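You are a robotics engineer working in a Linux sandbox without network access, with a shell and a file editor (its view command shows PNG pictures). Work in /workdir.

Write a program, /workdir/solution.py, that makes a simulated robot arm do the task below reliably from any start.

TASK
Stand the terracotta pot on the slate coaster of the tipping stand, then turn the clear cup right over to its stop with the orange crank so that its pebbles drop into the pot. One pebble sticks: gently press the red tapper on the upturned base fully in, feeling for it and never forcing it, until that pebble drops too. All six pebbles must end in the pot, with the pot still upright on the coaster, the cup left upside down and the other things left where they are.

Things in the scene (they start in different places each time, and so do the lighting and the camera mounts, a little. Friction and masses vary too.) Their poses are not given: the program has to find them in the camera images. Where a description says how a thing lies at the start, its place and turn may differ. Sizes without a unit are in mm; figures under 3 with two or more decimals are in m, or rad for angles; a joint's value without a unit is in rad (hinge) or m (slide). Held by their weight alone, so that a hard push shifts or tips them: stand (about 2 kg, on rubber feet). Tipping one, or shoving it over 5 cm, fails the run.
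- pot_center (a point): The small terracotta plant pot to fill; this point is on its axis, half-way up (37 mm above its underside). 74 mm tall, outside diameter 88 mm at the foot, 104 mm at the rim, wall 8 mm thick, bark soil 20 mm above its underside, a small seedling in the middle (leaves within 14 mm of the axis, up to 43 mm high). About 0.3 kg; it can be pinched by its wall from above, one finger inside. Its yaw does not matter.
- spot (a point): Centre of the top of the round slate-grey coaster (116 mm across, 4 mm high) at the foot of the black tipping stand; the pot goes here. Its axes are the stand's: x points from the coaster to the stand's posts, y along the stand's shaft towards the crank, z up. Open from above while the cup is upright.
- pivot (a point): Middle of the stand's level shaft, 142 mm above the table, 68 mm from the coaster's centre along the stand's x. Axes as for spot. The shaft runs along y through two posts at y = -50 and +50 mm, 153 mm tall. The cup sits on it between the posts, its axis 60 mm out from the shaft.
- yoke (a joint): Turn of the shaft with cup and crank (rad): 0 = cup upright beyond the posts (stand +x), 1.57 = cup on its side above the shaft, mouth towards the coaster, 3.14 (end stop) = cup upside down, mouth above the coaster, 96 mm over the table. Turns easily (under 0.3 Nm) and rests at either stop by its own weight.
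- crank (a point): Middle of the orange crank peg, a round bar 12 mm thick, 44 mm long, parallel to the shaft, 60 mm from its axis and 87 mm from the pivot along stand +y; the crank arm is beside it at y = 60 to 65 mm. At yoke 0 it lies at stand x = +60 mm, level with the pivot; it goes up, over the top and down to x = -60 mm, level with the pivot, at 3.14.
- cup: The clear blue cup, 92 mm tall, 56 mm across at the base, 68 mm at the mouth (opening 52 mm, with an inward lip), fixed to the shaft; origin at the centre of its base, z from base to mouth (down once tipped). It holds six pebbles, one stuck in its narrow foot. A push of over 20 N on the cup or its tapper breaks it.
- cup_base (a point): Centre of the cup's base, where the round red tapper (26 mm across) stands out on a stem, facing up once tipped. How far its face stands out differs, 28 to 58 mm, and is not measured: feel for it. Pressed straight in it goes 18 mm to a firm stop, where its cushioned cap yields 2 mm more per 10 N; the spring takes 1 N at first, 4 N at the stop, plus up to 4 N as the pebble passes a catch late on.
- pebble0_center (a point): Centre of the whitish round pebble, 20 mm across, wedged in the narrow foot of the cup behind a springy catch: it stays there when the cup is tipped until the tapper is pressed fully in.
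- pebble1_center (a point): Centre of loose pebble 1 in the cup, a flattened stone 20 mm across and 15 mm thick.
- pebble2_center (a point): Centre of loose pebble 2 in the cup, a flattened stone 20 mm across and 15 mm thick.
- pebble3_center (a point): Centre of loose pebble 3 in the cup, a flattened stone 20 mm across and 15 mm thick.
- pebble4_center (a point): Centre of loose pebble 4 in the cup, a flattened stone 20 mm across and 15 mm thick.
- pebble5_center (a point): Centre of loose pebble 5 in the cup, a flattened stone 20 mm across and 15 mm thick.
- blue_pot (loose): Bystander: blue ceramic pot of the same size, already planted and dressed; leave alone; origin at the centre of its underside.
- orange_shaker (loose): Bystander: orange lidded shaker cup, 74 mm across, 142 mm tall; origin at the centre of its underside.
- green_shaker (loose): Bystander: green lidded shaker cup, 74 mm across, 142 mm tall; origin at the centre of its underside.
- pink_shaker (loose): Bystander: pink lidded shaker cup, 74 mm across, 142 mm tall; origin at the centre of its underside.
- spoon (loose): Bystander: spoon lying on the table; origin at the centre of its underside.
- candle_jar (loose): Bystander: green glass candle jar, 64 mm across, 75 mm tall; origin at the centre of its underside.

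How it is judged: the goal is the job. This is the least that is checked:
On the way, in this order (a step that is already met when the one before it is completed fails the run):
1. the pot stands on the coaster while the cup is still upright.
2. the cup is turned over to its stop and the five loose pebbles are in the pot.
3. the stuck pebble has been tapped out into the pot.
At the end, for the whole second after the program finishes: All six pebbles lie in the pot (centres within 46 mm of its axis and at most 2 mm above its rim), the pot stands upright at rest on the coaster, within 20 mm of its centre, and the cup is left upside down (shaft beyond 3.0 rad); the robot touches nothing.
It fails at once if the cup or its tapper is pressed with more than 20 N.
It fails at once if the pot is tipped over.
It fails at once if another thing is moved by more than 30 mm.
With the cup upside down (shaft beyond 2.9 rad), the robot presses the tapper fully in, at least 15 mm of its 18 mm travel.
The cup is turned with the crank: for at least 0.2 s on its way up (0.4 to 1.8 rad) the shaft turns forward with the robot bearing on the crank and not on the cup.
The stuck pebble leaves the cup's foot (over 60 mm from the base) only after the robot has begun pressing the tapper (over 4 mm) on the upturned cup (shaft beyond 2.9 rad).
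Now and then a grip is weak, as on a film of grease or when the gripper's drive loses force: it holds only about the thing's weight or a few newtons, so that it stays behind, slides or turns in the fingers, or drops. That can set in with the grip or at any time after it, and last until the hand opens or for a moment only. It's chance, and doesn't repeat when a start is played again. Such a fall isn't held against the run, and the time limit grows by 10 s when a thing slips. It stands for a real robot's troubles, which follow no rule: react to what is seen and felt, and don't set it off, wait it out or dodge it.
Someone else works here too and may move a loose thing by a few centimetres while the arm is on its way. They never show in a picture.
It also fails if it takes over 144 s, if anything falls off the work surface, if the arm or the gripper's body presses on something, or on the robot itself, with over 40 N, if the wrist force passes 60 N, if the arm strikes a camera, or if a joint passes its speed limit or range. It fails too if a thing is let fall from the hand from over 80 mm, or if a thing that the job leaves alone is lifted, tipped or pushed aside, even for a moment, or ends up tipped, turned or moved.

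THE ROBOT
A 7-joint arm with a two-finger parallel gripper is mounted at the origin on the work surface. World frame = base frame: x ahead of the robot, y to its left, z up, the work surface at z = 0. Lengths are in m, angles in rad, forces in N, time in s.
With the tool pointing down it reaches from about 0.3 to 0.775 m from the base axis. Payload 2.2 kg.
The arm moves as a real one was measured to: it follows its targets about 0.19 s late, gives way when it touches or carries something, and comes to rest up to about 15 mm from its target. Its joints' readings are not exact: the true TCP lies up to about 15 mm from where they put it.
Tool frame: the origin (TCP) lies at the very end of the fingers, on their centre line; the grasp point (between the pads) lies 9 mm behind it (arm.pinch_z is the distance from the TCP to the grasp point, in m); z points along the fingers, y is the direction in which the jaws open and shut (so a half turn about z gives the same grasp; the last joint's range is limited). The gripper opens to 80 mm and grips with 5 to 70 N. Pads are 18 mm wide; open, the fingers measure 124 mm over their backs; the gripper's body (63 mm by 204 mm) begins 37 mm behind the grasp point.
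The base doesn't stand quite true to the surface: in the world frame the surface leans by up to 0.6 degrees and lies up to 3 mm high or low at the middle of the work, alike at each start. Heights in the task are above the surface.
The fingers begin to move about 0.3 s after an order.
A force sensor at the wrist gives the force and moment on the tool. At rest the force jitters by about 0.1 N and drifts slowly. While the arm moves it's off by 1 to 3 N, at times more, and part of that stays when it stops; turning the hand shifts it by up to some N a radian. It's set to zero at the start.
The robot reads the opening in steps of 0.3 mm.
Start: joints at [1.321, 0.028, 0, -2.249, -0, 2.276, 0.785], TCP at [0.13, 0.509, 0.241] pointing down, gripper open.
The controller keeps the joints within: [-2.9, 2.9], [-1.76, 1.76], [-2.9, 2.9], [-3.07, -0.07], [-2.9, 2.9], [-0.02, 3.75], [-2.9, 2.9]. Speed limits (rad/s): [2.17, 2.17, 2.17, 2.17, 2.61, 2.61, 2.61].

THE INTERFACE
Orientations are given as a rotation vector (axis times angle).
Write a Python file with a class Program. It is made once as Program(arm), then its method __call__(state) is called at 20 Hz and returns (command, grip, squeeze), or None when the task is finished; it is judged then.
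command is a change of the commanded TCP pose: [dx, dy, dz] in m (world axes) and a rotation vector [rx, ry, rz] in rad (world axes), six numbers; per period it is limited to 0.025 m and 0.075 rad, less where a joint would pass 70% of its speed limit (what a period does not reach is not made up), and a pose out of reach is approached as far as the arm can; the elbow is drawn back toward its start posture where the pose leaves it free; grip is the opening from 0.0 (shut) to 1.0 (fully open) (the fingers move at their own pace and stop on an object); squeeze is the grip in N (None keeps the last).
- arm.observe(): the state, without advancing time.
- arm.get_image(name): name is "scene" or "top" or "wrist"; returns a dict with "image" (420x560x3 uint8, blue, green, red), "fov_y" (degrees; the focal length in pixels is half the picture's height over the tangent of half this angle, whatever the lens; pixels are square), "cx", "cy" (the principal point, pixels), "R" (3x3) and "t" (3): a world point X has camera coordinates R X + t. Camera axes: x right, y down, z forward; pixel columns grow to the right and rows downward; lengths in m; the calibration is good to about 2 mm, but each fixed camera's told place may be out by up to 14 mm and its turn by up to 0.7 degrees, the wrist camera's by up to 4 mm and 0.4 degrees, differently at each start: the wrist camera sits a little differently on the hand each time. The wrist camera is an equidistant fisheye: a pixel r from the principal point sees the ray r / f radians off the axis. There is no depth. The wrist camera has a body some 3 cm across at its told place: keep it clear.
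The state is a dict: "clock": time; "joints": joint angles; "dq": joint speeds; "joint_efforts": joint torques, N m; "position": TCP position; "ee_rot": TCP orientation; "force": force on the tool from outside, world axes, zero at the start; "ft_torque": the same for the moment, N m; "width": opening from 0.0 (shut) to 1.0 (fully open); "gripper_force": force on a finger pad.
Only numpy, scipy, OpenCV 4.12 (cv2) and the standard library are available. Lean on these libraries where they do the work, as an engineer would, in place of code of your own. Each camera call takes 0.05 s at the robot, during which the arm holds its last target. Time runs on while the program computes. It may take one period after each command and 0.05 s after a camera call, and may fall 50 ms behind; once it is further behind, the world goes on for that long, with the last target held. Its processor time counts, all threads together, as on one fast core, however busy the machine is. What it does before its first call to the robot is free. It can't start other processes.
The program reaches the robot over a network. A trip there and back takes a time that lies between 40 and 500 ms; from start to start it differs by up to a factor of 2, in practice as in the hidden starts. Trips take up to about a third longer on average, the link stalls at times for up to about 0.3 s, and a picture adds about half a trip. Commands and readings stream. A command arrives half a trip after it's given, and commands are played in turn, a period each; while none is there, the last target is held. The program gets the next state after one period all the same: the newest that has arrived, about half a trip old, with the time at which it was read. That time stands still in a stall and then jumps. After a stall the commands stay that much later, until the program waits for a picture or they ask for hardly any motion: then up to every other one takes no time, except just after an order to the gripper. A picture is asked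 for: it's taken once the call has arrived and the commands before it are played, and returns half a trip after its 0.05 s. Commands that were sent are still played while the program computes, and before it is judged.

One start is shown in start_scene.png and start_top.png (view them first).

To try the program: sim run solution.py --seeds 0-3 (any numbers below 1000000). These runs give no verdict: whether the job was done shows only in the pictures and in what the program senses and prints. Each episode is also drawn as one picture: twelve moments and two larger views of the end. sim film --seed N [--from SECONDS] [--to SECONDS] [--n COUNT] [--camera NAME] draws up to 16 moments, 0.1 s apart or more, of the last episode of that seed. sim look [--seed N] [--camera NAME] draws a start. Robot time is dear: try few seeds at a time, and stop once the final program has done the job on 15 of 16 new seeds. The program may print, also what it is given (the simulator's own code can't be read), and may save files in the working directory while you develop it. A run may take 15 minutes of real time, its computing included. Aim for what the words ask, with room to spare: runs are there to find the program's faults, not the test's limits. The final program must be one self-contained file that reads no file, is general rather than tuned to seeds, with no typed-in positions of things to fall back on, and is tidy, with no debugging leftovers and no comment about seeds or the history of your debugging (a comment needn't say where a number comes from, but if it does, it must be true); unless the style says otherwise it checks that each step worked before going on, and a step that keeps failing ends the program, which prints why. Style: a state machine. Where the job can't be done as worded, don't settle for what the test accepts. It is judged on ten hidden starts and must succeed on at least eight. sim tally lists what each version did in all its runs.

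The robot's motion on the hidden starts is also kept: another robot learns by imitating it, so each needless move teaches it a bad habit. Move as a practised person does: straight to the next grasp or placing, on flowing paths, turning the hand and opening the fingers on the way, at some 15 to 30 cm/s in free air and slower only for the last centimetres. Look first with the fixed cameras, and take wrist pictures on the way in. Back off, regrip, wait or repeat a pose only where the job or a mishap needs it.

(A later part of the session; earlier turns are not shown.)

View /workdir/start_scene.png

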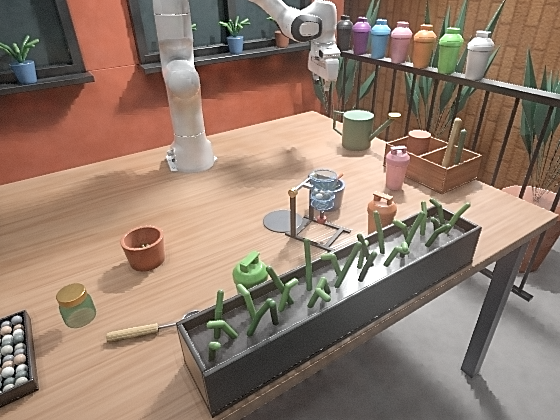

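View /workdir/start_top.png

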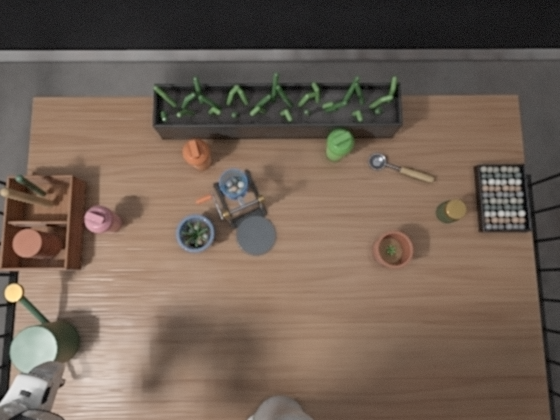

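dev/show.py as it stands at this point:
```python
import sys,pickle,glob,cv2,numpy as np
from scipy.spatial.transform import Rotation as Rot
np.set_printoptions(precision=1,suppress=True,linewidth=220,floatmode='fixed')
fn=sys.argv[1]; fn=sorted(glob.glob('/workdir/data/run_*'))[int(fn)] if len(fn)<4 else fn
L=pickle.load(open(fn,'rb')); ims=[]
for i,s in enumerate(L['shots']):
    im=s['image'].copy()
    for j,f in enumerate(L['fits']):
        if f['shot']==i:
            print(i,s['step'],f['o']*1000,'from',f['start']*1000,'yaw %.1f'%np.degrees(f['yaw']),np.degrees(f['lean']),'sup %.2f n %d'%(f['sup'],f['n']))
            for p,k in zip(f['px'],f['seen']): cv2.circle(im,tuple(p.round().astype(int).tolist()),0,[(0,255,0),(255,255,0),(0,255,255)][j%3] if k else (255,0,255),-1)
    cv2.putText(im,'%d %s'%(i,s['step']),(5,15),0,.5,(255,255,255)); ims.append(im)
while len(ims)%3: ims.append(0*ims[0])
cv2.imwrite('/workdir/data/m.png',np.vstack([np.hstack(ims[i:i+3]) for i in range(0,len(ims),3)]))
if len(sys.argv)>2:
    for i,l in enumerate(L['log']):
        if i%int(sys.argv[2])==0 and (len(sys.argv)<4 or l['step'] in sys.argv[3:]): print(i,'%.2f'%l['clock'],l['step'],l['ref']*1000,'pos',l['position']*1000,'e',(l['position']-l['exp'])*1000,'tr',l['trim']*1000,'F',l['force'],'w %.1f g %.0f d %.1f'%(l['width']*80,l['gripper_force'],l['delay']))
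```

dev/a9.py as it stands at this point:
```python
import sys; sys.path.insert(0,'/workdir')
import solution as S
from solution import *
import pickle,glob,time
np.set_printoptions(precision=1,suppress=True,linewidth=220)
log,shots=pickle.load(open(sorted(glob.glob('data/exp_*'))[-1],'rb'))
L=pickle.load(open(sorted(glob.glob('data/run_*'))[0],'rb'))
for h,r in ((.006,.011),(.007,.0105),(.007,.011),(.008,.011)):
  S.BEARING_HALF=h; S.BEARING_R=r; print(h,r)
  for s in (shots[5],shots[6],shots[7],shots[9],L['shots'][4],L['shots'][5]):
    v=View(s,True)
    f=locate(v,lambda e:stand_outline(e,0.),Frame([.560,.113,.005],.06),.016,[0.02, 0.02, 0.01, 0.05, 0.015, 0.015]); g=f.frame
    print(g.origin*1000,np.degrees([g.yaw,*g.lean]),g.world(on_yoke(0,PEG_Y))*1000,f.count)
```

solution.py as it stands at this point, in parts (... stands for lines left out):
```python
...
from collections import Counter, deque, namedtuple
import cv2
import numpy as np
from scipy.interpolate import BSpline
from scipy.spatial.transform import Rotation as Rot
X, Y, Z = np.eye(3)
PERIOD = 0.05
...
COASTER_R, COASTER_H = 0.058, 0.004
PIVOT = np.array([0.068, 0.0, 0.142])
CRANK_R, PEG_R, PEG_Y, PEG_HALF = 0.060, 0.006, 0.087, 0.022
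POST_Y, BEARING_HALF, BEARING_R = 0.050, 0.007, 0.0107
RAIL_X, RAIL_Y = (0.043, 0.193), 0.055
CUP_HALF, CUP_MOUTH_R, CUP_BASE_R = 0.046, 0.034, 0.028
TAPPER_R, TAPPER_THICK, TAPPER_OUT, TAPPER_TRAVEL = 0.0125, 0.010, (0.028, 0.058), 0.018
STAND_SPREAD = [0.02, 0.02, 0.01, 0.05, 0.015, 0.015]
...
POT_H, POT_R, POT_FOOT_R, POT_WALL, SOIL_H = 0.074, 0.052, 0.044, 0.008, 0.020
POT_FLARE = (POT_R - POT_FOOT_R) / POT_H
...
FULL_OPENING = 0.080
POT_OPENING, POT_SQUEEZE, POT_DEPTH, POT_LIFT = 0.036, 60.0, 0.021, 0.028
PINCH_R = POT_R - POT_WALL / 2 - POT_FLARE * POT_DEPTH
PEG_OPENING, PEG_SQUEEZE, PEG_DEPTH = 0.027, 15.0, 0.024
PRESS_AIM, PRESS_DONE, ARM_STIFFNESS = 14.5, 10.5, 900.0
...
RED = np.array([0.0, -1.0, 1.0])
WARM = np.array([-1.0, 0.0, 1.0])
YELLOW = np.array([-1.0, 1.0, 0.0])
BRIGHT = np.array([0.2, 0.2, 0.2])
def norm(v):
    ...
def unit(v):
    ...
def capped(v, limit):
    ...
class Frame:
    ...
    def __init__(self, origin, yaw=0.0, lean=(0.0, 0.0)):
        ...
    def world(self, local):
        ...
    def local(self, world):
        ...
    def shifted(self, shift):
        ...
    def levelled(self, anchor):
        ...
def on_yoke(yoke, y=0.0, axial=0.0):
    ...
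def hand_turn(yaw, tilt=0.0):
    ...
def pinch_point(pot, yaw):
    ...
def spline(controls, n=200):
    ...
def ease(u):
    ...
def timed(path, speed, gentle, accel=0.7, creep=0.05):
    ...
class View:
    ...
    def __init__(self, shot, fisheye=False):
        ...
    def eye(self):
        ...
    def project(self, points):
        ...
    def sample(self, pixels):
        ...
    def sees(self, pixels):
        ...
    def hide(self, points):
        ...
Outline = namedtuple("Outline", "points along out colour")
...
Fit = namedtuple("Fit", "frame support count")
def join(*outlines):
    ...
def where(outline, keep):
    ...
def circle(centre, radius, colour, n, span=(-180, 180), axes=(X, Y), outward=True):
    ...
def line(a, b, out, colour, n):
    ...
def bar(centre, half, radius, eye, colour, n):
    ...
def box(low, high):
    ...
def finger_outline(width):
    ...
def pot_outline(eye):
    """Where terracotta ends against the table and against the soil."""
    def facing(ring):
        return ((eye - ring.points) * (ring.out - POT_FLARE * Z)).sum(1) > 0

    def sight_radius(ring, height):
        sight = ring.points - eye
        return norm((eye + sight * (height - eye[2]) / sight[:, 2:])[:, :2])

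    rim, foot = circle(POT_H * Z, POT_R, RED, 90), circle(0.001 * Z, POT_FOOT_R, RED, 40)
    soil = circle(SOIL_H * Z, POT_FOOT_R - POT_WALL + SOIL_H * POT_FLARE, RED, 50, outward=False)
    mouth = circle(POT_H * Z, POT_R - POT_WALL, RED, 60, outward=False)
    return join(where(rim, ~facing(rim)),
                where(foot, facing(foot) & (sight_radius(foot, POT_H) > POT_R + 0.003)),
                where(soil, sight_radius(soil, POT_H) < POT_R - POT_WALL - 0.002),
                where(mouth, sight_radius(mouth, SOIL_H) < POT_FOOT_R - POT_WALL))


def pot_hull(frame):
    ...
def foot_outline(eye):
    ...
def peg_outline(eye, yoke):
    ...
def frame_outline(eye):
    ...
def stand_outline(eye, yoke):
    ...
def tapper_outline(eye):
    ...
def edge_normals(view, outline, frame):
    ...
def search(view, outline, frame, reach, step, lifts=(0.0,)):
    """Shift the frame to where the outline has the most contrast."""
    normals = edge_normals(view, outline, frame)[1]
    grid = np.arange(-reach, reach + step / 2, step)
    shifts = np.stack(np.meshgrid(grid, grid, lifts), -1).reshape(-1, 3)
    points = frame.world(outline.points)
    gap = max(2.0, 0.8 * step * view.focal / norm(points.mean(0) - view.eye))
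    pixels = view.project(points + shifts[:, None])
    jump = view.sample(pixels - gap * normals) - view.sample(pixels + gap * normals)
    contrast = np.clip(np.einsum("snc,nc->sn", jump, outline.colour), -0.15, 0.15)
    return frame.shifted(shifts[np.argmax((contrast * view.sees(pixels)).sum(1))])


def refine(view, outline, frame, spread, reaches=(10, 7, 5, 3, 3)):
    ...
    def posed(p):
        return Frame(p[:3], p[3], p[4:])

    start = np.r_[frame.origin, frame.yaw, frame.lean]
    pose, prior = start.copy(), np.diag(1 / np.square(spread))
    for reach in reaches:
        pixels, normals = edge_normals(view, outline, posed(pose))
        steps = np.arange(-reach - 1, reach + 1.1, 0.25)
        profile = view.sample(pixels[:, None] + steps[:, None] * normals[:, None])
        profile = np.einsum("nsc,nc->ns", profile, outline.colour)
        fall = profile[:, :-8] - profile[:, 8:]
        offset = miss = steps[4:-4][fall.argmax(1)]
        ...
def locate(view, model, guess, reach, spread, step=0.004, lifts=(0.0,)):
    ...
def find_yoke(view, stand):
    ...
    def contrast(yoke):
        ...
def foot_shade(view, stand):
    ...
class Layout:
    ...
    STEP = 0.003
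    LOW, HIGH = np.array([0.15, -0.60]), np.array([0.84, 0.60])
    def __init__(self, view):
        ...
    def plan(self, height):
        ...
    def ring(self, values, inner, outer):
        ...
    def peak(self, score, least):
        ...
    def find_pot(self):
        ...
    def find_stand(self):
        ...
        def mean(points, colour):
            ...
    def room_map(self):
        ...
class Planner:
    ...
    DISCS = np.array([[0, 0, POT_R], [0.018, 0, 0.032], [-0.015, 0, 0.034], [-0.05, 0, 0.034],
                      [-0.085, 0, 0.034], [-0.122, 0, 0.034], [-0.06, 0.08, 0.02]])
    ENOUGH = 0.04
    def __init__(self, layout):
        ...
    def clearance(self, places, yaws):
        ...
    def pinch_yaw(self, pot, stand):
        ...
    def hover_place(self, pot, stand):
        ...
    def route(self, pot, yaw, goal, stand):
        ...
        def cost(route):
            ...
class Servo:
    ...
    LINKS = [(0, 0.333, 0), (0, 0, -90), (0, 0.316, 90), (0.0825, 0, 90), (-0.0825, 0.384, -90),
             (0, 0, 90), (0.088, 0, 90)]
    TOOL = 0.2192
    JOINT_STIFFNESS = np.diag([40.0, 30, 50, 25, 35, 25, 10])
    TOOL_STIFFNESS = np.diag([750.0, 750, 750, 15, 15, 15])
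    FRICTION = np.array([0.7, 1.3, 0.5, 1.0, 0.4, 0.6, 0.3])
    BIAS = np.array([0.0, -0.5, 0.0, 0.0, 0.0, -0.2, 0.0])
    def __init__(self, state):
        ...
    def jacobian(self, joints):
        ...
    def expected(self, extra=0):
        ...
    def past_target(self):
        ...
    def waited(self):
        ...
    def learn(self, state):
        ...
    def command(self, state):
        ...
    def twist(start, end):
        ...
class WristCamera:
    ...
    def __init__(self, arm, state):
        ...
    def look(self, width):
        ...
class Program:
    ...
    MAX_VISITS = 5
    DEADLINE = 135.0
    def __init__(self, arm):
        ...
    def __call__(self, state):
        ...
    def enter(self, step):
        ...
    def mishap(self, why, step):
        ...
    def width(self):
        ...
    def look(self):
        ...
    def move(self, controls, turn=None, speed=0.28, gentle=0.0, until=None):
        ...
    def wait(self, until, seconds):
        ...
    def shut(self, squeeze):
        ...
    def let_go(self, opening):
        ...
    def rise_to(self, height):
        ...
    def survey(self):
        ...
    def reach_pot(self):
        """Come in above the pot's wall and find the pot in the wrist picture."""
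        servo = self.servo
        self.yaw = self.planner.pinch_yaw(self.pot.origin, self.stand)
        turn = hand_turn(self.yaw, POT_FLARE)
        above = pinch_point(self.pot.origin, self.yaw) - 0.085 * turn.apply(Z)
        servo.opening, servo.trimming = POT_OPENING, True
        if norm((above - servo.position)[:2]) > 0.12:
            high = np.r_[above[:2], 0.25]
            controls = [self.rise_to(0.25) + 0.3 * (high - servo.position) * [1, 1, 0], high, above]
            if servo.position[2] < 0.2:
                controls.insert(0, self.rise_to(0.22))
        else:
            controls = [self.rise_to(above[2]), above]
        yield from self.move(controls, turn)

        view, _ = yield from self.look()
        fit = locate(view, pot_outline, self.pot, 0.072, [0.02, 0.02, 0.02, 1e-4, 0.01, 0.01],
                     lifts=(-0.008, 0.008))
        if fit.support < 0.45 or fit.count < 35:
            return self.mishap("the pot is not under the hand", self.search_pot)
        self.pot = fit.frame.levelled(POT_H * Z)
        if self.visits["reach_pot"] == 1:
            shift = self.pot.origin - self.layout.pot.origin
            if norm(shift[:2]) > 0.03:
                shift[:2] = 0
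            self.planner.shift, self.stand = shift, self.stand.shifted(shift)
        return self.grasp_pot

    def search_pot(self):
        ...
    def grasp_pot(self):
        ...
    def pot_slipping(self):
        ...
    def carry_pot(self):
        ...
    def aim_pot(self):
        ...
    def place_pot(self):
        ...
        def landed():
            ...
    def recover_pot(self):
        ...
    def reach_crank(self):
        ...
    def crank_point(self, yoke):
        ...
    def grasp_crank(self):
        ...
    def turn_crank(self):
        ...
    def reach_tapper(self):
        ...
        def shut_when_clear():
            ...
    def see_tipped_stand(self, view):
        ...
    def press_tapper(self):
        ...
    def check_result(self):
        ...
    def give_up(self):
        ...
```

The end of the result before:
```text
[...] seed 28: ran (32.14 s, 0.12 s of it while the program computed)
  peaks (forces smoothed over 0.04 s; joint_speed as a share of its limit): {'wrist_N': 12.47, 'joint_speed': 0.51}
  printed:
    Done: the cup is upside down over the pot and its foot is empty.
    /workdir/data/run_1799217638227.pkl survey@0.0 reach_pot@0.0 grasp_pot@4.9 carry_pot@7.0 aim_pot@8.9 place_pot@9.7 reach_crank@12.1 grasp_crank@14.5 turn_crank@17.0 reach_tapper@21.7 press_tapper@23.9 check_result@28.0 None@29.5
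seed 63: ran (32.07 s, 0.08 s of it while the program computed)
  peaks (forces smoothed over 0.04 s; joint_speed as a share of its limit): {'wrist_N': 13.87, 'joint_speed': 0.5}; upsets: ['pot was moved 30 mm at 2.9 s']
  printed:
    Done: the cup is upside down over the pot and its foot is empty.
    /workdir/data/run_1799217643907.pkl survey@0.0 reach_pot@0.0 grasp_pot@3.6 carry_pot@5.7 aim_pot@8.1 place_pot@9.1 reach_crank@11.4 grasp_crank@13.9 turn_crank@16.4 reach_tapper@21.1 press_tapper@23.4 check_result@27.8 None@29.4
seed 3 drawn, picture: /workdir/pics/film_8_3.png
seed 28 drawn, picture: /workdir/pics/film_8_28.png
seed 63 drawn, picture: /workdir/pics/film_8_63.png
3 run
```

```bash
cd /workdir; python3 dev/show.py data/run_1799217696316.pkl 4 grasp_pot aim_pot place_pot
```

View /workdir/data/m.png

```text
0 survey [577.4  12.7  -0.0] from [582.0  15.0   0.0] yaw 8.5 [0.0 0.0] sup 0.98 n 195
1 survey [ 0.8  1.1 -0.9] from [0.0 1.0 0.0] yaw -0.1 [ 0.1 -0.0] sup 0.84 n 47
2 reach_pot [ 515.1 -342.5    6.7] from [ 517.0 -344.0    8.0] yaw 0.0 [-0.2  0.4] sup 0.89 n 90
3 reach_pot [ 518.7 -350.1   -5.5] from [ 519.7 -350.3   -1.3] yaw 0.0 [0.2 0.1] sup 0.62 n 61
4 reach_pot [ 538.7 -350.7   -5.0] from [ 534.9 -346.3    2.5] yaw 0.0 [0.1 0.1] sup 0.66 n 62
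5 aim_pot [533.1  -9.0  36.4] from [535.0  -7.8  34.2] yaw 0.0 [-1.2  1.5] sup 0.88 n 35
5 aim_pot [582.8  18.6  -1.7] from [581.4  20.7  -5.0] yaw 8.5 [ 0.0 -0.0] sup 0.94 n 48
6 reach_crank [571.5  23.6   8.0] from [570.8  18.6   2.3] yaw -0.0 [-0.2 -0.3] sup 0.81 n 70
6 reach_crank [581.9   9.0   9.8] from [582.8  -1.4  -1.7] yaw 8.4 [ 1.1 -0.5] sup 0.82 n 31
6 reach_crank [582.3   8.1   7.9] from [581.9   9.0   9.8] yaw 8.6 [ 1.4 -0.4] sup 0.78 n 57
6 reach_crank [582.0  11.2   7.5] from [582.3   8.1   7.9] yaw 8.7 [ 1.4 -0.4] sup 0.83 n 35
7 reach_pot [573.8  28.8  -2.1] from [575.5  27.6   0.0] yaw -0.0 [0.2 0.0] sup 0.61 n 62
8 reach_pot [567.3  41.8  11.6] from [569.9  36.6   5.9] yaw -0.0 [ 0.1 -0.0] sup 0.77 n 79
84 6.14 grasp_pot [ 469.8 -376.2  135.7] pos [ 453.7 -347.0  141.7] e [-17.0  33.2   4.2] tr [ 0.6 -1.4 -0.1] F [-0.1 -0.1 -0.3] w 36.0 g 0 d 12.9
88 6.35 grasp_pot [ 465.1 -354.7  121.7] pos [ 454.5 -346.9  142.7] e [-16.2  33.3   5.2] tr [ 1.9 -4.0 -0.5] F [-0.1  0.4 -0.3] w 36.0 g 0 d 12.9
92 6.48 grasp_pot [ 466.0 -349.7  101.2] pos [ 454.7 -346.7  142.8] e [-16.0  33.5   5.3] tr [ 3.2 -6.7 -1.0] F [-0.3  0.2  0.0] w 36.0 g 0 d 12.9
96 6.76 grasp_pot [ 468.7 -349.3   76.1] pos [ 455.3 -346.0  142.6] e [-15.3  33.8   5.2] tr [ 4.5 -9.4 -1.4] F [ 0.1  0.2 -0.1] w 36.0 g 0 d 12.9
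100 6.96 grasp_pot [ 469.8 -349.2   65.9] pos [ 456.4 -335.7  137.8] e [-11.9  33.8   5.9] tr [  5.3 -10.5  -4.1] F [-0.1  0.0  0.4] w 36.0 g 0 d 12.9
104 7.09 grasp_pot [ 470.5 -349.1   59.7] pos [ 455.7 -324.3  127.2] e [-10.0  31.0   9.8] tr [  5.5 -11.2  -5.3] F [ 0.3  0.4 -0.2] w 36.0 g 0 d 12.9
108 7.32 grasp_pot [ 470.5 -349.1   59.7] pos [ 455.7 -320.4  106.4] e [-11.3  30.5  11.8] tr [  5.5 -11.2  -5.3] F [-0.6  0.0 -0.2] w 36.0 g 0 d 13.0
112 7.54 grasp_pot [ 470.5 -349.1   59.7] pos [ 456.5 -323.6   84.9] e [-12.2  26.1   8.2] tr [  5.5 -11.2  -5.3] F [ 0.2 -0.2 -0.4] w 36.0 g 0 d 13.0
116 7.77 grasp_pot [ 470.5 -349.1   59.7] pos [ 461.9 -326.7   81.4] e [-8.0 22.6 16.1] tr [  5.5 -11.2  -5.3] F [-4.5  2.4 12.8] w 36.0 g 6 d 13.0
120 7.96 grasp_pot [ 470.5 -349.1   59.7] pos [ 464.3 -328.4   81.1] e [-6.0 20.7 20.1] tr [  5.5 -11.2  -5.3] F [-2.7  3.0 13.1] w 35.7 g 7 d 13.0
124 8.13 grasp_pot [ 470.5 -349.1   59.7] pos [ 470.6 -327.6   81.9] e [ 0.2 21.4 21.9] tr [  5.5 -11.2  -5.3] F [ 1.1  1.3 10.9] w 21.1 g 5 d 13.0
128 8.32 grasp_pot [ 470.5 -349.1   59.7] pos [ 475.4 -327.5   83.2] e [ 5.0 21.6 23.4] tr [  5.5 -11.2  -5.3] F [ 1.0  1.2 11.7] w 2.8 g 7 d 13.0
132 8.52 grasp_pot [ 470.5 -349.1   59.7] pos [ 475.1 -327.9   83.2] e [ 4.6 21.2 23.5] tr [  5.5 -11.2  -5.3] F [ 0.1  2.9 12.8] w 0.5 g 8 d 13.0
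136 8.72 grasp_pot [ 470.5 -349.1   59.7] pos [ 475.2 -327.9   83.2] e [ 4.8 21.2 23.5] tr [  5.5 -11.2  -5.3] F [ 0.0  3.1 12.7] w 0.5 g 8 d 13.0
140 8.95 grasp_pot [ 470.5 -349.1   59.7] pos [ 475.4 -327.9   83.2] e [ 4.9 21.1 23.5] tr [  5.5 -11.2  -5.3] F [-0.9  3.4 13.0] w 0.5 g 8 d 13.0
144 9.15 grasp_pot [ 470.5 -349.1   59.7] pos [ 475.5 -328.0   83.2] e [ 5.0 21.1 23.5] tr [  5.5 -11.2  -5.3] F [-1.1  3.5 13.0] w 0.5 g 8 d 13.0
164 10.92 grasp_pot [ 461.6 -350.7  142.9] pos [ 451.3 -329.5  152.2] e [-10.1  20.9   8.1] tr [  4.2 -12.5  -7.2] F [-0.3 -0.3 -0.3] w 36.0 g 0 d 13.0
168 11.08 grasp_pot [ 464.9 -355.1  122.6] pos [ 451.6 -328.8  152.1] e [-9.8 21.6  7.9] tr [  4.5 -12.6  -6.8] F [ 0.1  0.1 -0.4] w 36.0 g 0 d 13.0
172 11.31 grasp_pot [ 468.7 -357.8   93.9] pos [ 451.7 -328.8  152.1] e [-9.7 21.6  7.9] tr [  4.7 -12.7  -6.5] F [ 0.0 -0.1 -0.3] w 36.0 g 0 d 13.0
176 11.53 grasp_pot [ 471.6 -357.4   67.1] pos [ 451.7 -328.7  152.1] e [-9.7 21.7  7.9] tr [  4.9 -12.7  -6.3] F [-0.0 -0.1 -0.3] w 36.0 g 0 d 13.0
180 11.68 grasp_pot [ 472.8 -357.2   56.0] pos [ 451.4 -328.7  147.9] e [-11.1  23.3  10.7] tr [  5.1 -13.2  -5.0] F [-0.2  0.1  0.4] w 36.0 g 0 d 13.0
184 11.92 grasp_pot [ 473.7 -357.1   47.5] pos [ 453.2 -333.3  120.7] e [-12.7  22.6   5.1] tr [  5.3 -13.5  -3.9] F [ 0.4 -0.0  0.3] w 36.0 g 0 d 13.1
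188 12.08 grasp_pot [ 473.7 -357.1   47.5] pos [ 455.7 -334.4   94.7] e [-13.4  22.8   6.0] tr [  5.3 -13.5  -3.9] F [-0.2 -0.0 -0.4] w 36.0 g 0 d 13.1
192 12.31 grasp_pot [ 473.7 -357.1   47.5] pos [ 460.5 -336.1   81.1] e [-11.0  21.2  13.3] tr [  5.3 -13.5  -3.9] F [-3.4  1.5  9.4] w 36.0 g 5 d 13.1
196 12.50 grasp_pot [ 473.7 -357.1   47.5] pos [ 461.9 -337.0   80.6] e [-11.0  20.2  25.3] tr [  5.3 -13.5  -3.9] F [-5.1  2.2 14.0] w 36.0 g 7 d 13.1
200 12.71 grasp_pot [ 473.7 -357.1   47.5] pos [ 462.8 -337.4   80.4] e [-10.7  19.7  31.1] tr [  5.3 -13.5  -3.9] F [-5.2  2.2 14.0] w 36.0 g 7 d 13.1
204 12.84 grasp_pot [ 473.7 -357.1   47.5] pos [ 465.5 -337.1   80.8] e [-8.1 20.0 32.8] tr [  5.3 -13.5  -3.9] F [-0.9  2.1 12.8] w 29.9 g 6 d 13.1
208 13.12 grasp_pot [ 473.7 -357.1   47.5] pos [ 474.9 -337.1   82.6] e [ 1.3 20.0 35.0] tr [  5.3 -13.5  -3.9] F [-3.5  4.0 18.5] w 3.3 g 9 d 13.1
212 13.32 grasp_pot [ 473.7 -357.1   47.5] pos [ 474.0 -338.7   82.9] e [ 0.3 18.4 35.4] tr [  5.3 -13.5  -3.9] F [-1.5  0.1 14.3] w 0.5 g 7 d 13.1
216 13.52 grasp_pot [ 473.7 -357.1   47.5] pos [ 471.1 -342.4   82.5] e [-2.5 14.7 35.0] tr [  5.3 -13.5  -3.9] F [-1.5 -0.1 14.0] w 0.5 g 7 d 13.1
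220 13.72 grasp_pot [ 473.7 -357.1   47.5] pos [ 470.9 -342.7   82.4] e [-2.8 14.4 34.9] tr [  5.3 -13.5  -3.9] F [-1.5  0.1 13.8] w 0.5 g 7 d 13.1
224 13.88 grasp_pot [ 473.7 -357.1   47.5] pos [ 470.8 -342.7   82.4] e [-2.8 14.4 34.9] tr [  5.3 -13.5  -3.9] F [-1.4  0.1 13.7] w 0.5 g 7 d 13.1
248 15.99 grasp_pot [ 476.1 -358.6  120.9] pos [ 456.6 -334.7  138.8] e [-8.0 23.8  6.8] tr [  5.3 -12.0  -7.2] F [ 0.2 -0.0 -0.3] w 36.0 g 0 d 13.1
252 16.15 grasp_pot [ 488.3 -358.5   96.9] pos [ 456.6 -334.7  138.8] e [-8.0 23.8  6.8] tr [  5.2 -12.3  -6.8] F [ 0.4  0.0 -0.1] w 36.0 g 0 d 13.1
256 16.38 grasp_pot [ 491.3 -358.0   68.9] pos [ 456.6 -334.7  138.8] e [-8.0 23.8  6.8] tr [  5.2 -12.5  -6.4] F [ 0.3 -0.2 -0.1] w 36.0 g 0 d 13.1
260 16.60 grasp_pot [ 492.6 -357.8   56.8] pos [ 457.7 -335.0  136.1] e [-9.9 23.4  6.8] tr [  4.8 -13.0  -5.7] F [-1.1  0.4  0.1] w 36.0 g 0 d 13.1
264 16.79 grasp_pot [ 493.6 -357.7   48.0] pos [ 469.5 -335.2  121.0] e [-10.5  23.4   6.9] tr [  4.2 -13.6  -4.6] F [0.2 0.3 0.2] w 36.0 g 0 d 13.1
268 17.01 grasp_pot [ 493.6 -357.7   48.0] pos [ 477.8 -333.6   89.5] e [-9.7 24.7 -0.8] tr [  4.2 -13.6  -4.6] F [0.1 0.1 0.0] w 36.0 g 0 d 12.8
272 17.12 grasp_pot [ 493.6 -357.7   48.0] pos [ 480.3 -334.1   76.6] e [-10.6  23.8   7.5] tr [  4.2 -13.6  -4.6] F [ 1.0 -0.6  0.6] w 36.0 g 0 d 12.6
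276 17.38 grasp_pot [ 493.6 -357.7   48.0] pos [ 482.2 -335.2   61.6] e [-10.4  22.6   5.5] tr [  4.2 -13.6  -4.6] F [ 0.3 -0.4 -0.1] w 36.0 g 0 d 12.6
280 17.59 grasp_pot [ 493.6 -357.7   48.0] pos [ 482.9 -335.4   56.5] e [-10.5  22.3   6.5] tr [  4.2 -13.6  -4.6] F [ 0.1  0.1 -0.5] w 36.0 g 0 d 12.6
284 17.79 grasp_pot [ 493.6 -357.7   48.0] pos [ 484.5 -335.6   57.2] e [-9.0 22.1  8.7] tr [  4.2 -13.6  -4.6] F [ 0.9  0.2 -0.1] w 21.1 g 0 d 12.6
332 20.21 aim_pot [503.5 -38.8  85.7] pos [ 489.3 -124.5   85.4] e [-11.9  -8.8  -0.3] tr [  4.2 -13.6  -4.6] F [-0.5 -0.0 -3.9] w 9.1 g 65 d 9.3
336 21.14 place_pot [504.3 -37.7  85.7] pos [489.5 -16.3  87.3] e [-14.0  22.5   1.6] tr [  4.2 -13.6  -4.6] F [ 0.0 -0.0 -3.6] w 9.1 g 65 d 9.2
340 21.34 place_pot [514.8 -23.3  85.6] pos [489.5 -16.7  87.3] e [-14.0  22.1   1.6] tr [  4.2 -13.6  -4.6] F [-0.1 -0.2 -3.8] w 9.1 g 65 d 9.2
344 21.56 place_pot [526.5  -7.1  85.1] pos [489.5 -16.7  87.3] e [-14.0  22.1   1.6] tr [  4.2 -13.6  -4.6] F [-0.1  0.1 -3.6] w 9.1 g 65 d 9.2
348 21.76 place_pot [538.2   9.0  83.7] pos [489.5 -16.7  87.3] e [-18.1  16.4   1.7] tr [  4.2 -13.6  -4.6] F [-0.2 -0.1 -3.6] w 9.1 g 65 d 9.2
352 21.94 place_pot [541.4  13.4  77.1] pos [493.1 -12.3  88.2] e [-24.3   7.4   2.7] tr [  4.2 -13.6  -4.6] F [-0.9 -0.6 -3.4] w 9.1 g 65 d 9.2
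356 22.10 place_pot [541.4  13.4  65.0] pos [502.2   0.8  88.9] e [-26.4   5.0   4.1] tr [  4.2 -13.6  -4.6] F [-0.3 -0.3 -3.7] w 9.1 g 65 d 9.2
360 22.36 place_pot [541.4  13.4  56.1] pos [517.6  24.9  88.0] e [-20.2  16.5   5.5] tr [  4.2 -13.6  -4.6] F [-0.8  0.7 -3.3] w 9.1 g 65 d 9.2
364 22.52 place_pot [541.4  13.4  53.8] pos [524.9  34.6  85.6] e [-15.6  22.5  12.2] tr [  4.2 -13.6  -4.6] F [ 0.5  0.5 -3.1] w 9.1 g 65 d 9.2
368 22.76 place_pot [541.4  13.4  51.4] pos [525.8  33.2  73.3] e [-15.4  20.1  10.0] tr [  4.2 -13.6  -4.6] F [ 0.4  0.3 -3.6] w 9.1 g 65 d 9.2
372 22.92 place_pot [541.4  13.4  49.0] pos [525.4  31.3  64.3] e [-15.9  18.0   7.3] tr [  4.2 -13.6  -4.6] F [-0.1  0.1 -3.4] w 9.1 g 65 d 9.2
376 23.13 place_pot [541.4  13.4  49.0] pos [526.2  31.2  60.6] e [-15.1  17.9   6.9] tr [  4.2 -13.6  -4.6] F [-2.6 -0.5  1.0] w 9.1 g 65 d 9.2
380 23.35 place_pot [541.4  13.4  49.0] pos [526.5  31.3  60.6] e [-14.8  17.9   9.5] tr [  4.2 -13.6  -4.6] F [-2.6 -0.5  1.0] w 9.1 g 65 d 9.2
384 23.52 place_pot [541.4  13.4  49.0] pos [526.7  31.2  60.2] e [-14.6  17.8  10.7] tr [  4.2 -13.6  -4.6] F [-3.3 -0.3  2.2] w 9.1 g 65 d 9.2
388 23.76 place_pot [541.4  13.4  49.0] pos [526.9  31.2  60.1] e [-14.5  17.8  11.0] tr [  4.2 -13.6  -4.6] F [-3.5 -0.3  2.5] w 9.1 g 65 d 9.2
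460 28.80 grasp_pot [518.5  16.8 137.2] pos [506.0  35.0 150.0] e [-11.3  19.7   4.5] tr [  5.9 -13.2  -4.0] F [-0.1  0.1 -0.1] w 36.0 g 0 d 12.0
464 28.93 grasp_pot [522.3  20.4 110.2] pos [506.0  35.0 150.0] e [-11.3  19.7   4.5] tr [  6.1 -13.1  -3.9] F [-0.0  0.0 -0.3] w 36.0 g 0 d 12.0
468 29.17 grasp_pot [525.4  21.2  81.8] pos [506.0  35.0 150.0] e [-11.3  19.7   4.5] tr [  6.3 -13.1  -3.8] F [ 0.1  0.1 -0.2] w 36.0 g 0 d 12.0
472 29.38 grasp_pot [527.3  21.5  64.0] pos [506.3  35.0 149.7] e [-11.5  19.1   7.7] tr [  6.4 -13.1  -3.5] F [-0.0  0.0  0.6] w 36.0 g 0 d 12.0
476 29.55 grasp_pot [528.3  21.6  54.5] pos [508.3  35.4 140.8] e [-12.2  16.7  17.3] tr [  6.4 -13.2  -3.1] F [-0.4 -0.3  0.5] w 36.0 g 0 d 12.0
480 29.73 grasp_pot [528.7  21.7  50.9] pos [510.9  37.8 118.0] e [-11.8  17.6  13.6] tr [  6.4 -13.2  -3.1] F [-0.1  0.5 -0.1] w 36.0 g 0 d 12.8
484 29.97 grasp_pot [528.7  21.7  50.9] pos [514.0  39.1  84.7] e [-11.6  18.0   5.5] tr [  6.4 -13.2  -3.1] F [-0.1 -0.5 -0.0] w 36.0 g 0 d 13.0
488 30.15 grasp_pot [528.7  21.7  50.9] pos [516.6  39.3  69.9] e [-10.6  17.8   5.7] tr [  6.4 -13.2  -3.1] F [-0.3 -0.1 -0.5] w 36.0 g 0 d 13.0
492 30.33 grasp_pot [528.7  21.7  50.9] pos [518.7  39.4  63.0] e [-9.6 17.8  8.3] tr [  6.4 -13.2  -3.1] F [-0.2 -0.4 -0.7] w 36.0 g 0 d 13.0
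496 30.59 grasp_pot [528.7  21.7  50.9] pos [519.7  39.5  60.4] e [-8.9 17.8  8.6] tr [  6.4 -13.2  -3.1] F [-0.2 -0.4 -0.2] w 31.9 g 0 d 13.0
500 30.79 grasp_pot [528.7  21.7  50.9] pos [521.2  39.6  61.0] e [-7.4 17.9  9.8] tr [  6.4 -13.2  -3.1] F [ 1.5  0.0 -0.3] w 13.1 g 1 d 13.0
504 31.00 grasp_pot [528.7  21.7  50.9] pos [522.8  39.3  61.7] e [-5.9 17.6 10.7] tr [  6.4 -13.2  -3.1] F [-2.8 -0.9  3.2] w 7.5 g 60 d 13.0
508 31.17 grasp_pot [528.7  21.7  50.9] pos [522.8  39.3  61.7] e [-5.9 17.6 10.8] tr [  6.4 -13.2  -3.1] F [-3.0 -1.0  3.4] w 7.5 g 60 d 13.0
512 31.38 grasp_pot [528.7  21.7  50.9] pos [522.8  39.3  61.7] e [-5.9 17.6 10.8] tr [  6.4 -13.2  -3.1] F [-2.9 -0.8  3.4] w 7.5 g 60 d 13.0
516 31.57 grasp_pot [528.7  21.7  50.9] pos [522.8  39.3  61.7] e [-5.9 17.6 10.8] tr [  6.4 -13.2  -3.1] F [-2.9 -1.0  3.2] w 7.5 g 60 d 13.0
536 33.32 grasp_pot [519.2  21.4 134.9] pos [510.0  38.6 146.0] e [-9.6 18.3 10.6] tr [  5.7 -13.3  -4.0] F [ 0.1 -0.2 -0.1] w 36.0 g 0 d 13.0
540 33.52 grasp_pot [516.1  33.1 122.3] pos [509.8  38.6 145.8] e [-9.9 18.3 10.4] tr [  5.9 -13.1  -4.5] F [ 0.3 -0.1 -0.1] w 36.0 g 0 d 13.0
544 33.67 grasp_pot [518.7  34.2  95.8] pos [509.7  38.6 145.8] e [-9.9 18.3 10.4] tr [  5.9 -12.9  -4.8] F [-0.1 -0.0 -0.3] w 36.0 g 0 d 13.0
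548 33.92 grasp_pot [520.6  34.5  77.8] pos [509.4  38.7 145.5] e [-10.2  18.4  10.1] tr [  6.0 -12.8  -5.0] F [ 0.2 -0.2 -0.4] w 36.0 g 0 d 13.0
552 34.12 grasp_pot [521.6  34.7  68.3] pos [507.2  44.1 142.3] e [-10.8  18.5  10.7] tr [  6.1 -12.2  -6.2] F [ 0.5 -0.5  0.7] w 36.0 g 0 d 13.0
556 34.28 grasp_pot [522.0  34.7  64.6] pos [506.9  51.1 131.0] e [-10.5  19.2  15.6] tr [  6.1 -12.0  -6.7] F [0.2 0.3 0.3] w 36.0 g 0 d 13.0
560 34.49 grasp_pot [522.0  34.7  64.6] pos [506.8  53.0 103.7] e [-12.4  19.3  11.4] tr [  6.1 -12.0  -6.7] F [-0.2 -0.1 -0.8] w 36.0 g 0 d 13.3
564 34.70 grasp_pot [522.0  34.7  64.6] pos [509.1  53.3  83.2] e [-11.5  18.9   5.4] tr [  6.1 -12.0  -6.7] F [-5.5  0.2 11.0] w 36.0 g 7 d 13.3
568 34.92 grasp_pot [522.0  34.7  64.6] pos [509.9  53.6  82.4] e [-11.7  18.9  14.1] tr [  6.1 -12.0  -6.7] F [-6.7 -1.2 10.3] w 36.0 g 5 d 13.3
572 35.04 grasp_pot [522.0  34.7  64.6] pos [509.9  53.6  82.4] e [-12.0  18.9  16.9] tr [  6.1 -12.0  -6.7] F [-6.7 -1.2 10.0] w 36.0 g 5 d 13.3
576 35.28 grasp_pot [522.0  34.7  64.6] pos [516.2  54.8  83.3] e [-5.8 20.1 18.5] tr [  6.1 -12.0  -6.7] F [0.4 1.2 6.0] w 18.9 g 3 d 13.3
580 35.51 grasp_pot [522.0  34.7  64.6] pos [519.8  56.2  84.4] e [-2.2 21.4 19.7] tr [  6.1 -12.0  -6.7] F [ 0.0 -0.0  8.4] w 1.0 g 4 d 13.3
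584 35.73 grasp_pot [522.0  34.7  64.6] pos [520.1  56.2  84.6] e [-1.9 21.5 19.9] tr [  6.1 -12.0  -6.7] F [ 0.1 -0.2  8.2] w 0.5 g 4 d 13.3
588 35.88 grasp_pot [522.0  34.7  64.6] pos [520.1  56.2  84.6] e [-1.9 21.5 19.9] tr [  6.1 -12.0  -6.7] F [ 0.0 -0.2  8.0] w 0.5 g 4 d 13.3
592 36.12 grasp_pot [522.0  34.7  64.6] pos [520.1  56.2  84.6] e [-1.9 21.5 19.9] tr [  6.1 -12.0  -6.7] F [-0.1 -0.2  8.0] w 0.5 g 4 d 13.3
596 36.29 grasp_pot [522.0  34.7  64.6] pos [520.1  56.2  84.6] e [-1.9 21.5 19.9] tr [  6.1 -12.0  -6.7] F [-0.1 -0.4  7.8] w 0.8 g 4 d 13.3
```

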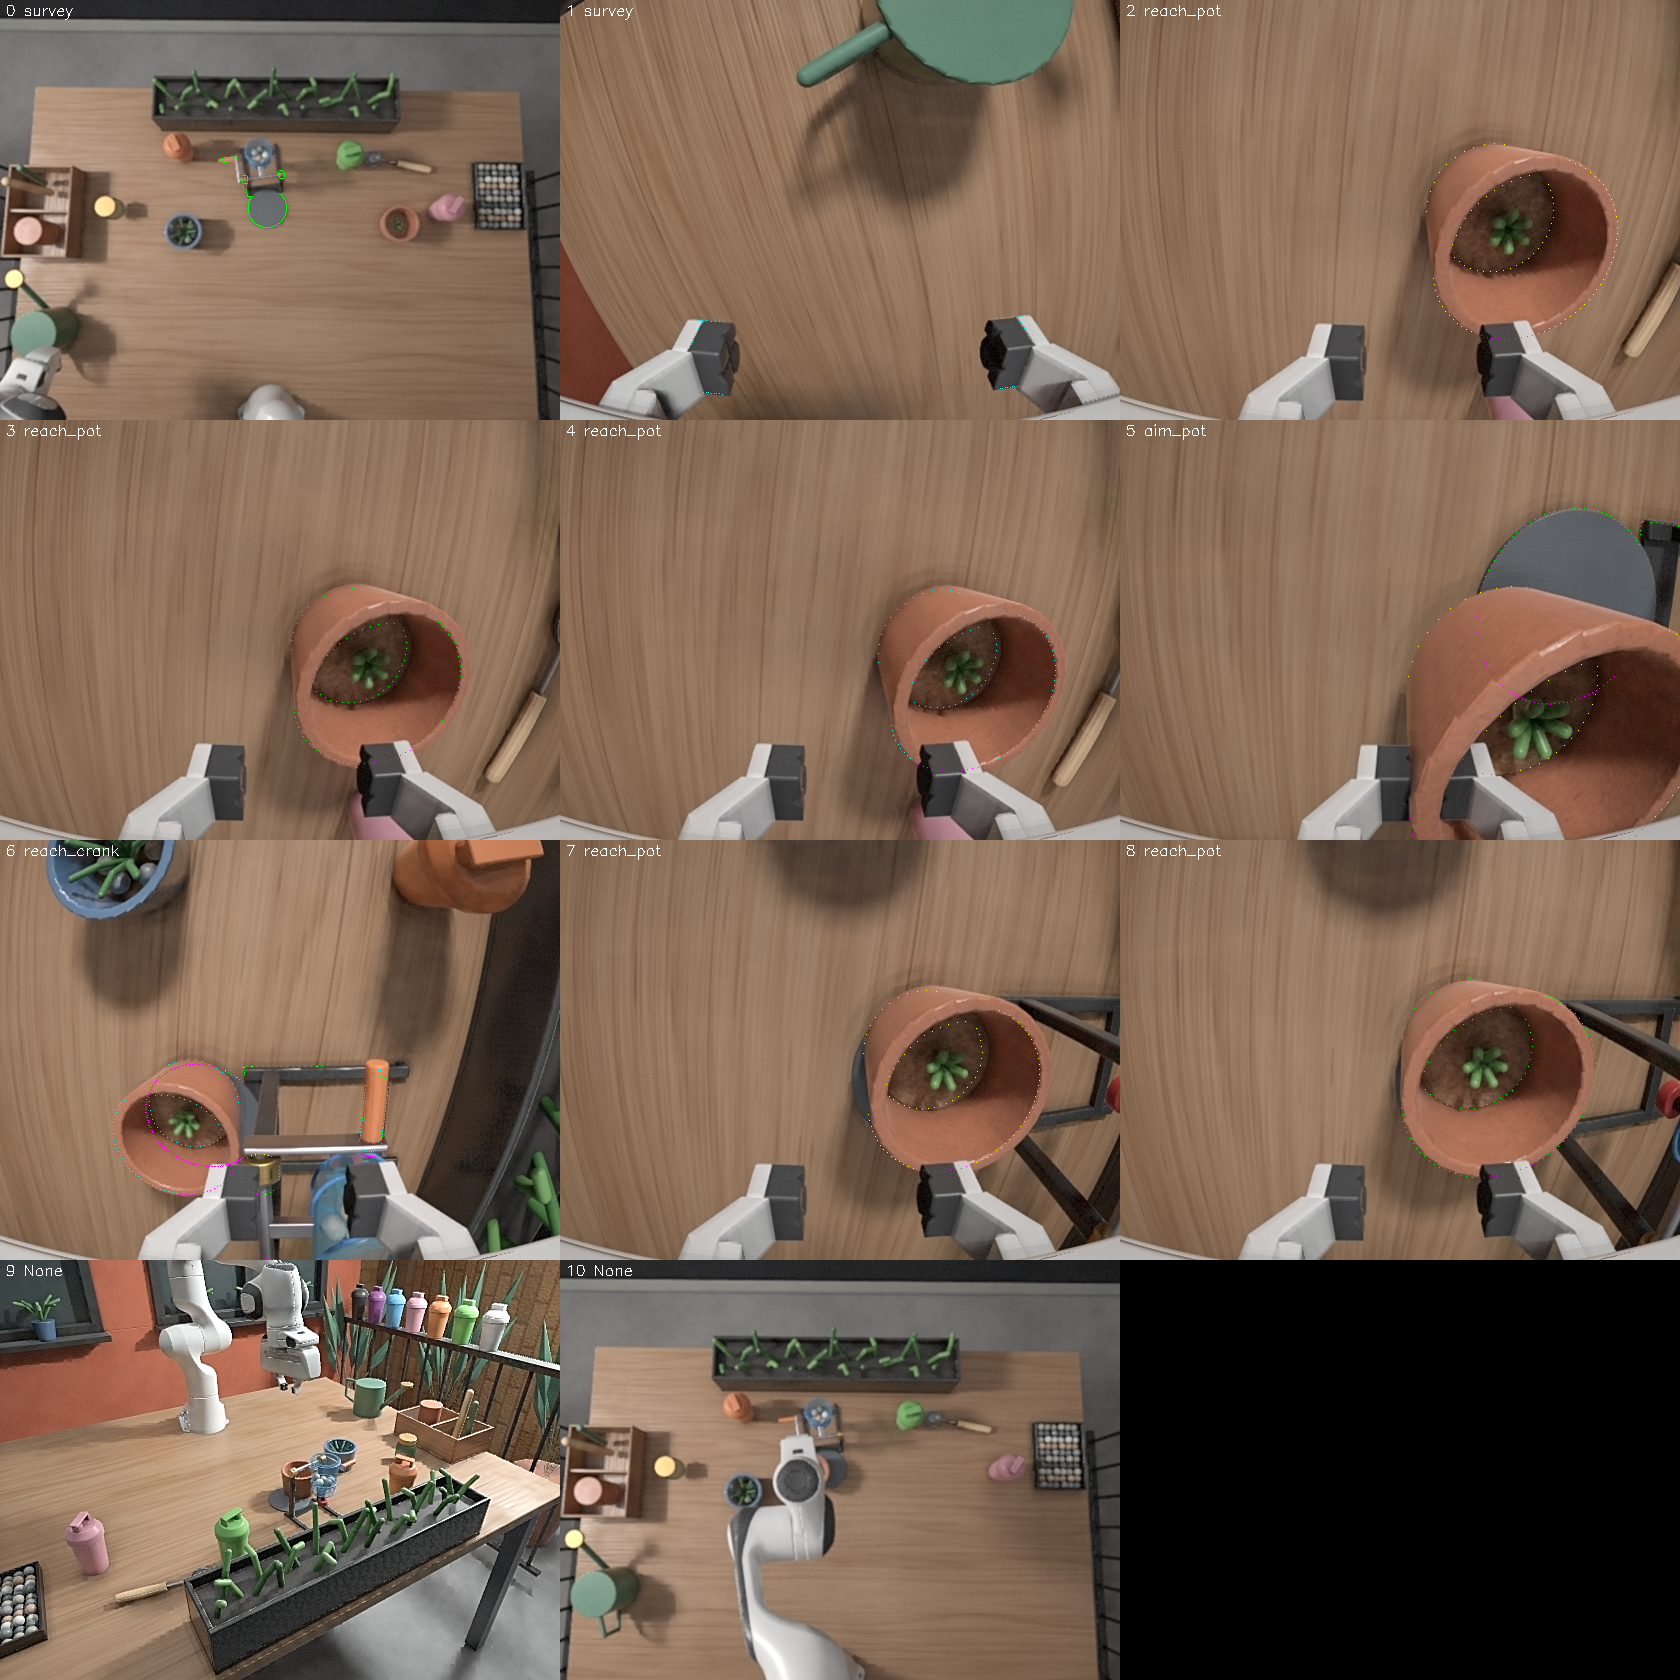

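```bash
cd /workdir; python3 - <<'E'
import pickle,numpy as np
np.set_printoptions(precision=2,suppress=True,linewidth=200)
L=pickle.load(open('data/run_1799217696316.pkl','rb'))['log']
for i in range(10,84,4): l=L[i]; print(i,l['ref'],(l['position']-l['exp'])*1000,l['joints'],l['dq'])
E
python3 - <<'E'
s=open('/workdir/solution.py').read()
def rep(a,b):
    global s
    assert s.count(a)>=1,a
    s=s.replace(a,b)
rep('''                where(mouth, sight_radius(mouth, SOIL_H) < POT_FOOT_R - POT_WALL))''','''                where(mouth, sight_radius(mouth, SOIL_H) < POT_FOOT_R - POT_WALL),
                where(shaded, ~facing(shaded)))''')
rep('''    return join(where(rim, ~facing(rim)),''','''    shaded = circle(POT_H * Z, POT_R - POT_WALL, RED - BRIGHT, 50)
    return join(where(rim, ~facing(rim)),''')
rep('"""Where terracotta ends against the table and against the soil."""','"""Where terracotta ends against table and soil, and where the rim meets the shaded inside."""')
rep('outline.colour), -0.15, 0.15)','outline.colour), -0.1, 0.1)')
rep('offset = miss = steps[4:-4][fall.argmax(1)]','''near = 1 - 0.5 * (steps[4:-4] / reach) ** 2
        offset = miss = steps[4:-4][(fall * near).argmax(1)]''')
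rep('lifts=(-0.008, 0.008))','lifts=(-0.012, 0.0, 0.012))')
rep('''self.pot, 0.072, [0.02''','''Frame([*self.pot.origin[:2], 0]), 0.064, [0.02''')
open('/workdir/solution.py','w').write(s)
E
cat > dev/a11.py <<'E'
import sys; sys.path.insert(0,'/workdir')
from solution import *
import pickle,glob,time
np.set_printoptions(precision=1,suppress=True,linewidth=220)
rng=np.random.default_rng(0)
for fn in sorted(glob.glob('data/run_*'))[int(sys.argv[1]) if len(sys.argv)>1 else 1:]:
    L=pickle.load(open(fn,'rb'))
    for i,s in enumerate(L['shots']):
        if s['step']!='reach_pot': continue
        v=View(s,True); o=[f for f in L['fits'] if f['shot']==i][0]['o']; R=[]; t=time.time()
        for k in range(8):
            f=locate(v,pot_outline,Frame(np.r_[o[:2]+rng.uniform(-.035,.035,2),rng.uniform(-.01,.01)+o[2]*.5]),.064,[.02,.02,.02,1e-4,.01,.01],lifts=(-.012,0,.012)); R.append([*f.frame.origin*1000,f.support*100,f.count])
        print(fn[-8:],i,o*1000,np.mean(R,0),np.ptp(R,axis=0),'%.3f'%((time.time()-t)/8))
E
cd /workdir; python3 dev/a11.py
```

```text
10 [0.17 0.41 0.24] [-1.53  4.01 -0.12] [ 1.32  0.03 -0.   -2.25 -0.    2.28  0.79] [ 0.  0. -0. -0.  0. -0. -0.]
14 [0.19 0.36 0.25] [-5.48 16.19 -0.78] [ 1.32  0.02 -0.   -2.25  0.    2.28  0.78] [-0.02 -0.07 -0.04 -0.09 -0.    0.   -0.07]
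18 [0.21 0.31 0.25] [-5.72 23.97 -2.62] [ 1.31 -0.01 -0.02 -2.3   0.    2.28  0.75] [-0.11 -0.32 -0.12 -0.39 -0.    0.04 -0.26]
22 [0.23 0.26 0.25] [ 1.56 18.78 -3.17] [ 1.28 -0.1  -0.05 -2.4  -0.01  2.29  0.68] [-0.21 -0.56 -0.21 -0.61 -0.09  0.02 -0.39]
26 [0.25 0.2  0.25] [ 5.81 15.77 -1.68] [ 1.23 -0.22 -0.1  -2.53 -0.04  2.29  0.6 ] [-0.26 -0.64 -0.23 -0.61 -0.18 -0.   -0.43]
30 [0.27 0.15 0.25] [ 6.82 14.09 -0.76] [ 1.17 -0.35 -0.14 -2.64 -0.08  2.29  0.51] [-0.33 -0.62 -0.25 -0.55 -0.24 -0.   -0.47]
34 [0.29 0.1  0.25] [ 6.86 16.33 -1.11] [ 1.1  -0.47 -0.19 -2.74 -0.13  2.29  0.41] [-0.42 -0.58 -0.27 -0.46 -0.3  -0.01 -0.55]
38 [0.31 0.05 0.25] [ 6.65 15.95 -1.27] [ 1.01 -0.58 -0.25 -2.82 -0.19  2.27  0.3 ] [-0.43 -0.51 -0.29 -0.31 -0.27 -0.11 -0.54]
42 [ 0.33 -0.    0.25] [-1.15 31.58 -0.64] [ 0.94 -0.65 -0.3  -2.86 -0.25  2.24  0.21] [-0.44 -0.43 -0.34 -0.22 -0.39 -0.19 -0.59]
46 [ 0.35 -0.06  0.25] [-1.11 22.62  0.83] [ 0.83 -0.74 -0.39 -2.89 -0.34  2.19  0.06] [-0.52 -0.34 -0.45 -0.08 -0.44 -0.22 -0.72]
50 [ 0.37 -0.11  0.25] [ 0.54 11.3   2.38] [ 0.72 -0.8  -0.5  -2.9  -0.45  2.16 -0.11] [-0.46 -0.17 -0.51  0.   -0.42 -0.01 -0.75]
54 [ 0.39 -0.16  0.25] [-6.16 13.94 -0.16] [ 0.63 -0.82 -0.6  -2.89 -0.52  2.16 -0.25] [-0.38 -0.02 -0.51  0.12 -0.34 -0.   -0.76]
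58 [ 0.41 -0.21  0.24] [-13.97  22.35   1.35] [ 0.58 -0.82 -0.69 -2.86 -0.57  2.16 -0.39] [-0.29  0.05 -0.47  0.24 -0.2   0.   -0.78]
62 [ 0.43 -0.26  0.23] [-14.09  12.07   5.13] [ 0.53 -0.78 -0.77 -2.8  -0.59  2.18 -0.55] [-0.23  0.3  -0.4   0.35 -0.    0.18 -0.85]
66 [ 0.45 -0.31  0.22] [-10.09   4.3    7.87] [ 0.49 -0.68 -0.87 -2.7  -0.57  2.24 -0.75] [-0.01  0.62 -0.47  0.47  0.23  0.38 -0.87]
70 [ 0.46 -0.36  0.19] [-8.69  7.33  4.87] [ 0.5  -0.54 -0.96 -2.61 -0.5   2.32 -0.93] [ 0.12  0.78 -0.55  0.5   0.58  0.36 -1.04]
74 [ 0.47 -0.38  0.15] [-10.8   10.85   1.75] [ 0.55 -0.38 -1.09 -2.51 -0.34  2.38 -1.15] [ 0.49  0.89 -0.85  0.55  1.12  0.26 -1.33]
78 [ 0.47 -0.38  0.14] [-17.4   21.06  -1.8 ] [ 0.69 -0.17 -1.3  -2.41 -0.03  2.4  -1.46] [ 0.39  1.11 -0.55  0.39  1.7  -0.   -1.46]
82 [ 0.47 -0.38  0.14] [-9.6  27.78 18.89] [ 0.63  0.06 -1.25 -2.32  0.3   2.4  -1.73] [-0.98  1.2   0.82  0.57  1.47 -0.01 -1.21]
6943.pkl 2 [475.5 381.6   5.3] [474.2 381.4   5.   95.7 145.1] [0.4 0.4 0.5 1.3 2. ] 0.078
8227.pkl 2 [ 573.2 -133.9    7.3] [ 572.9 -132.1    5.1   84.5  120. ] [0.1 0.1 0.2 0.2 2. ] 0.064
3907.pkl 2 [378.4 308.3   5.3] [376.8 308.2   3.3  95.5 153.9] [ 0.1  0.1  0.1  3.8 11. ] 0.069
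6316.pkl 2 [ 515.1 -342.5    6.7] [ 516.1 -341.5    7.7   81.9  120.1] [0.1 0.1 0.1 0.9 3. ] 0.050
6316.pkl 3 [ 518.7 -350.1   -5.5] [ 517.1 -342.3    7.8   80.9  116.2] [0.1 0.1 0.1 1.  3. ] 0.053
6316.pkl 4 [ 538.7 -350.7   -5. ] [ 536.3 -343.8    7.4   79.2  110.6] [0.1 0.1 0.1 2.1 3. ] 0.057
6316.pkl 7 [573.8  28.8  -2.1] [572.4  36.4  11.8  79.5 115.4] [0.6 0.9 1.6 4.4 8. ] 0.070
6316.pkl 8 [567.3  41.8  11.6] [568.3  42.2  11.8  81.3 121.5] [0.1 0.1 0.2 3.1 3. ] 0.071
```

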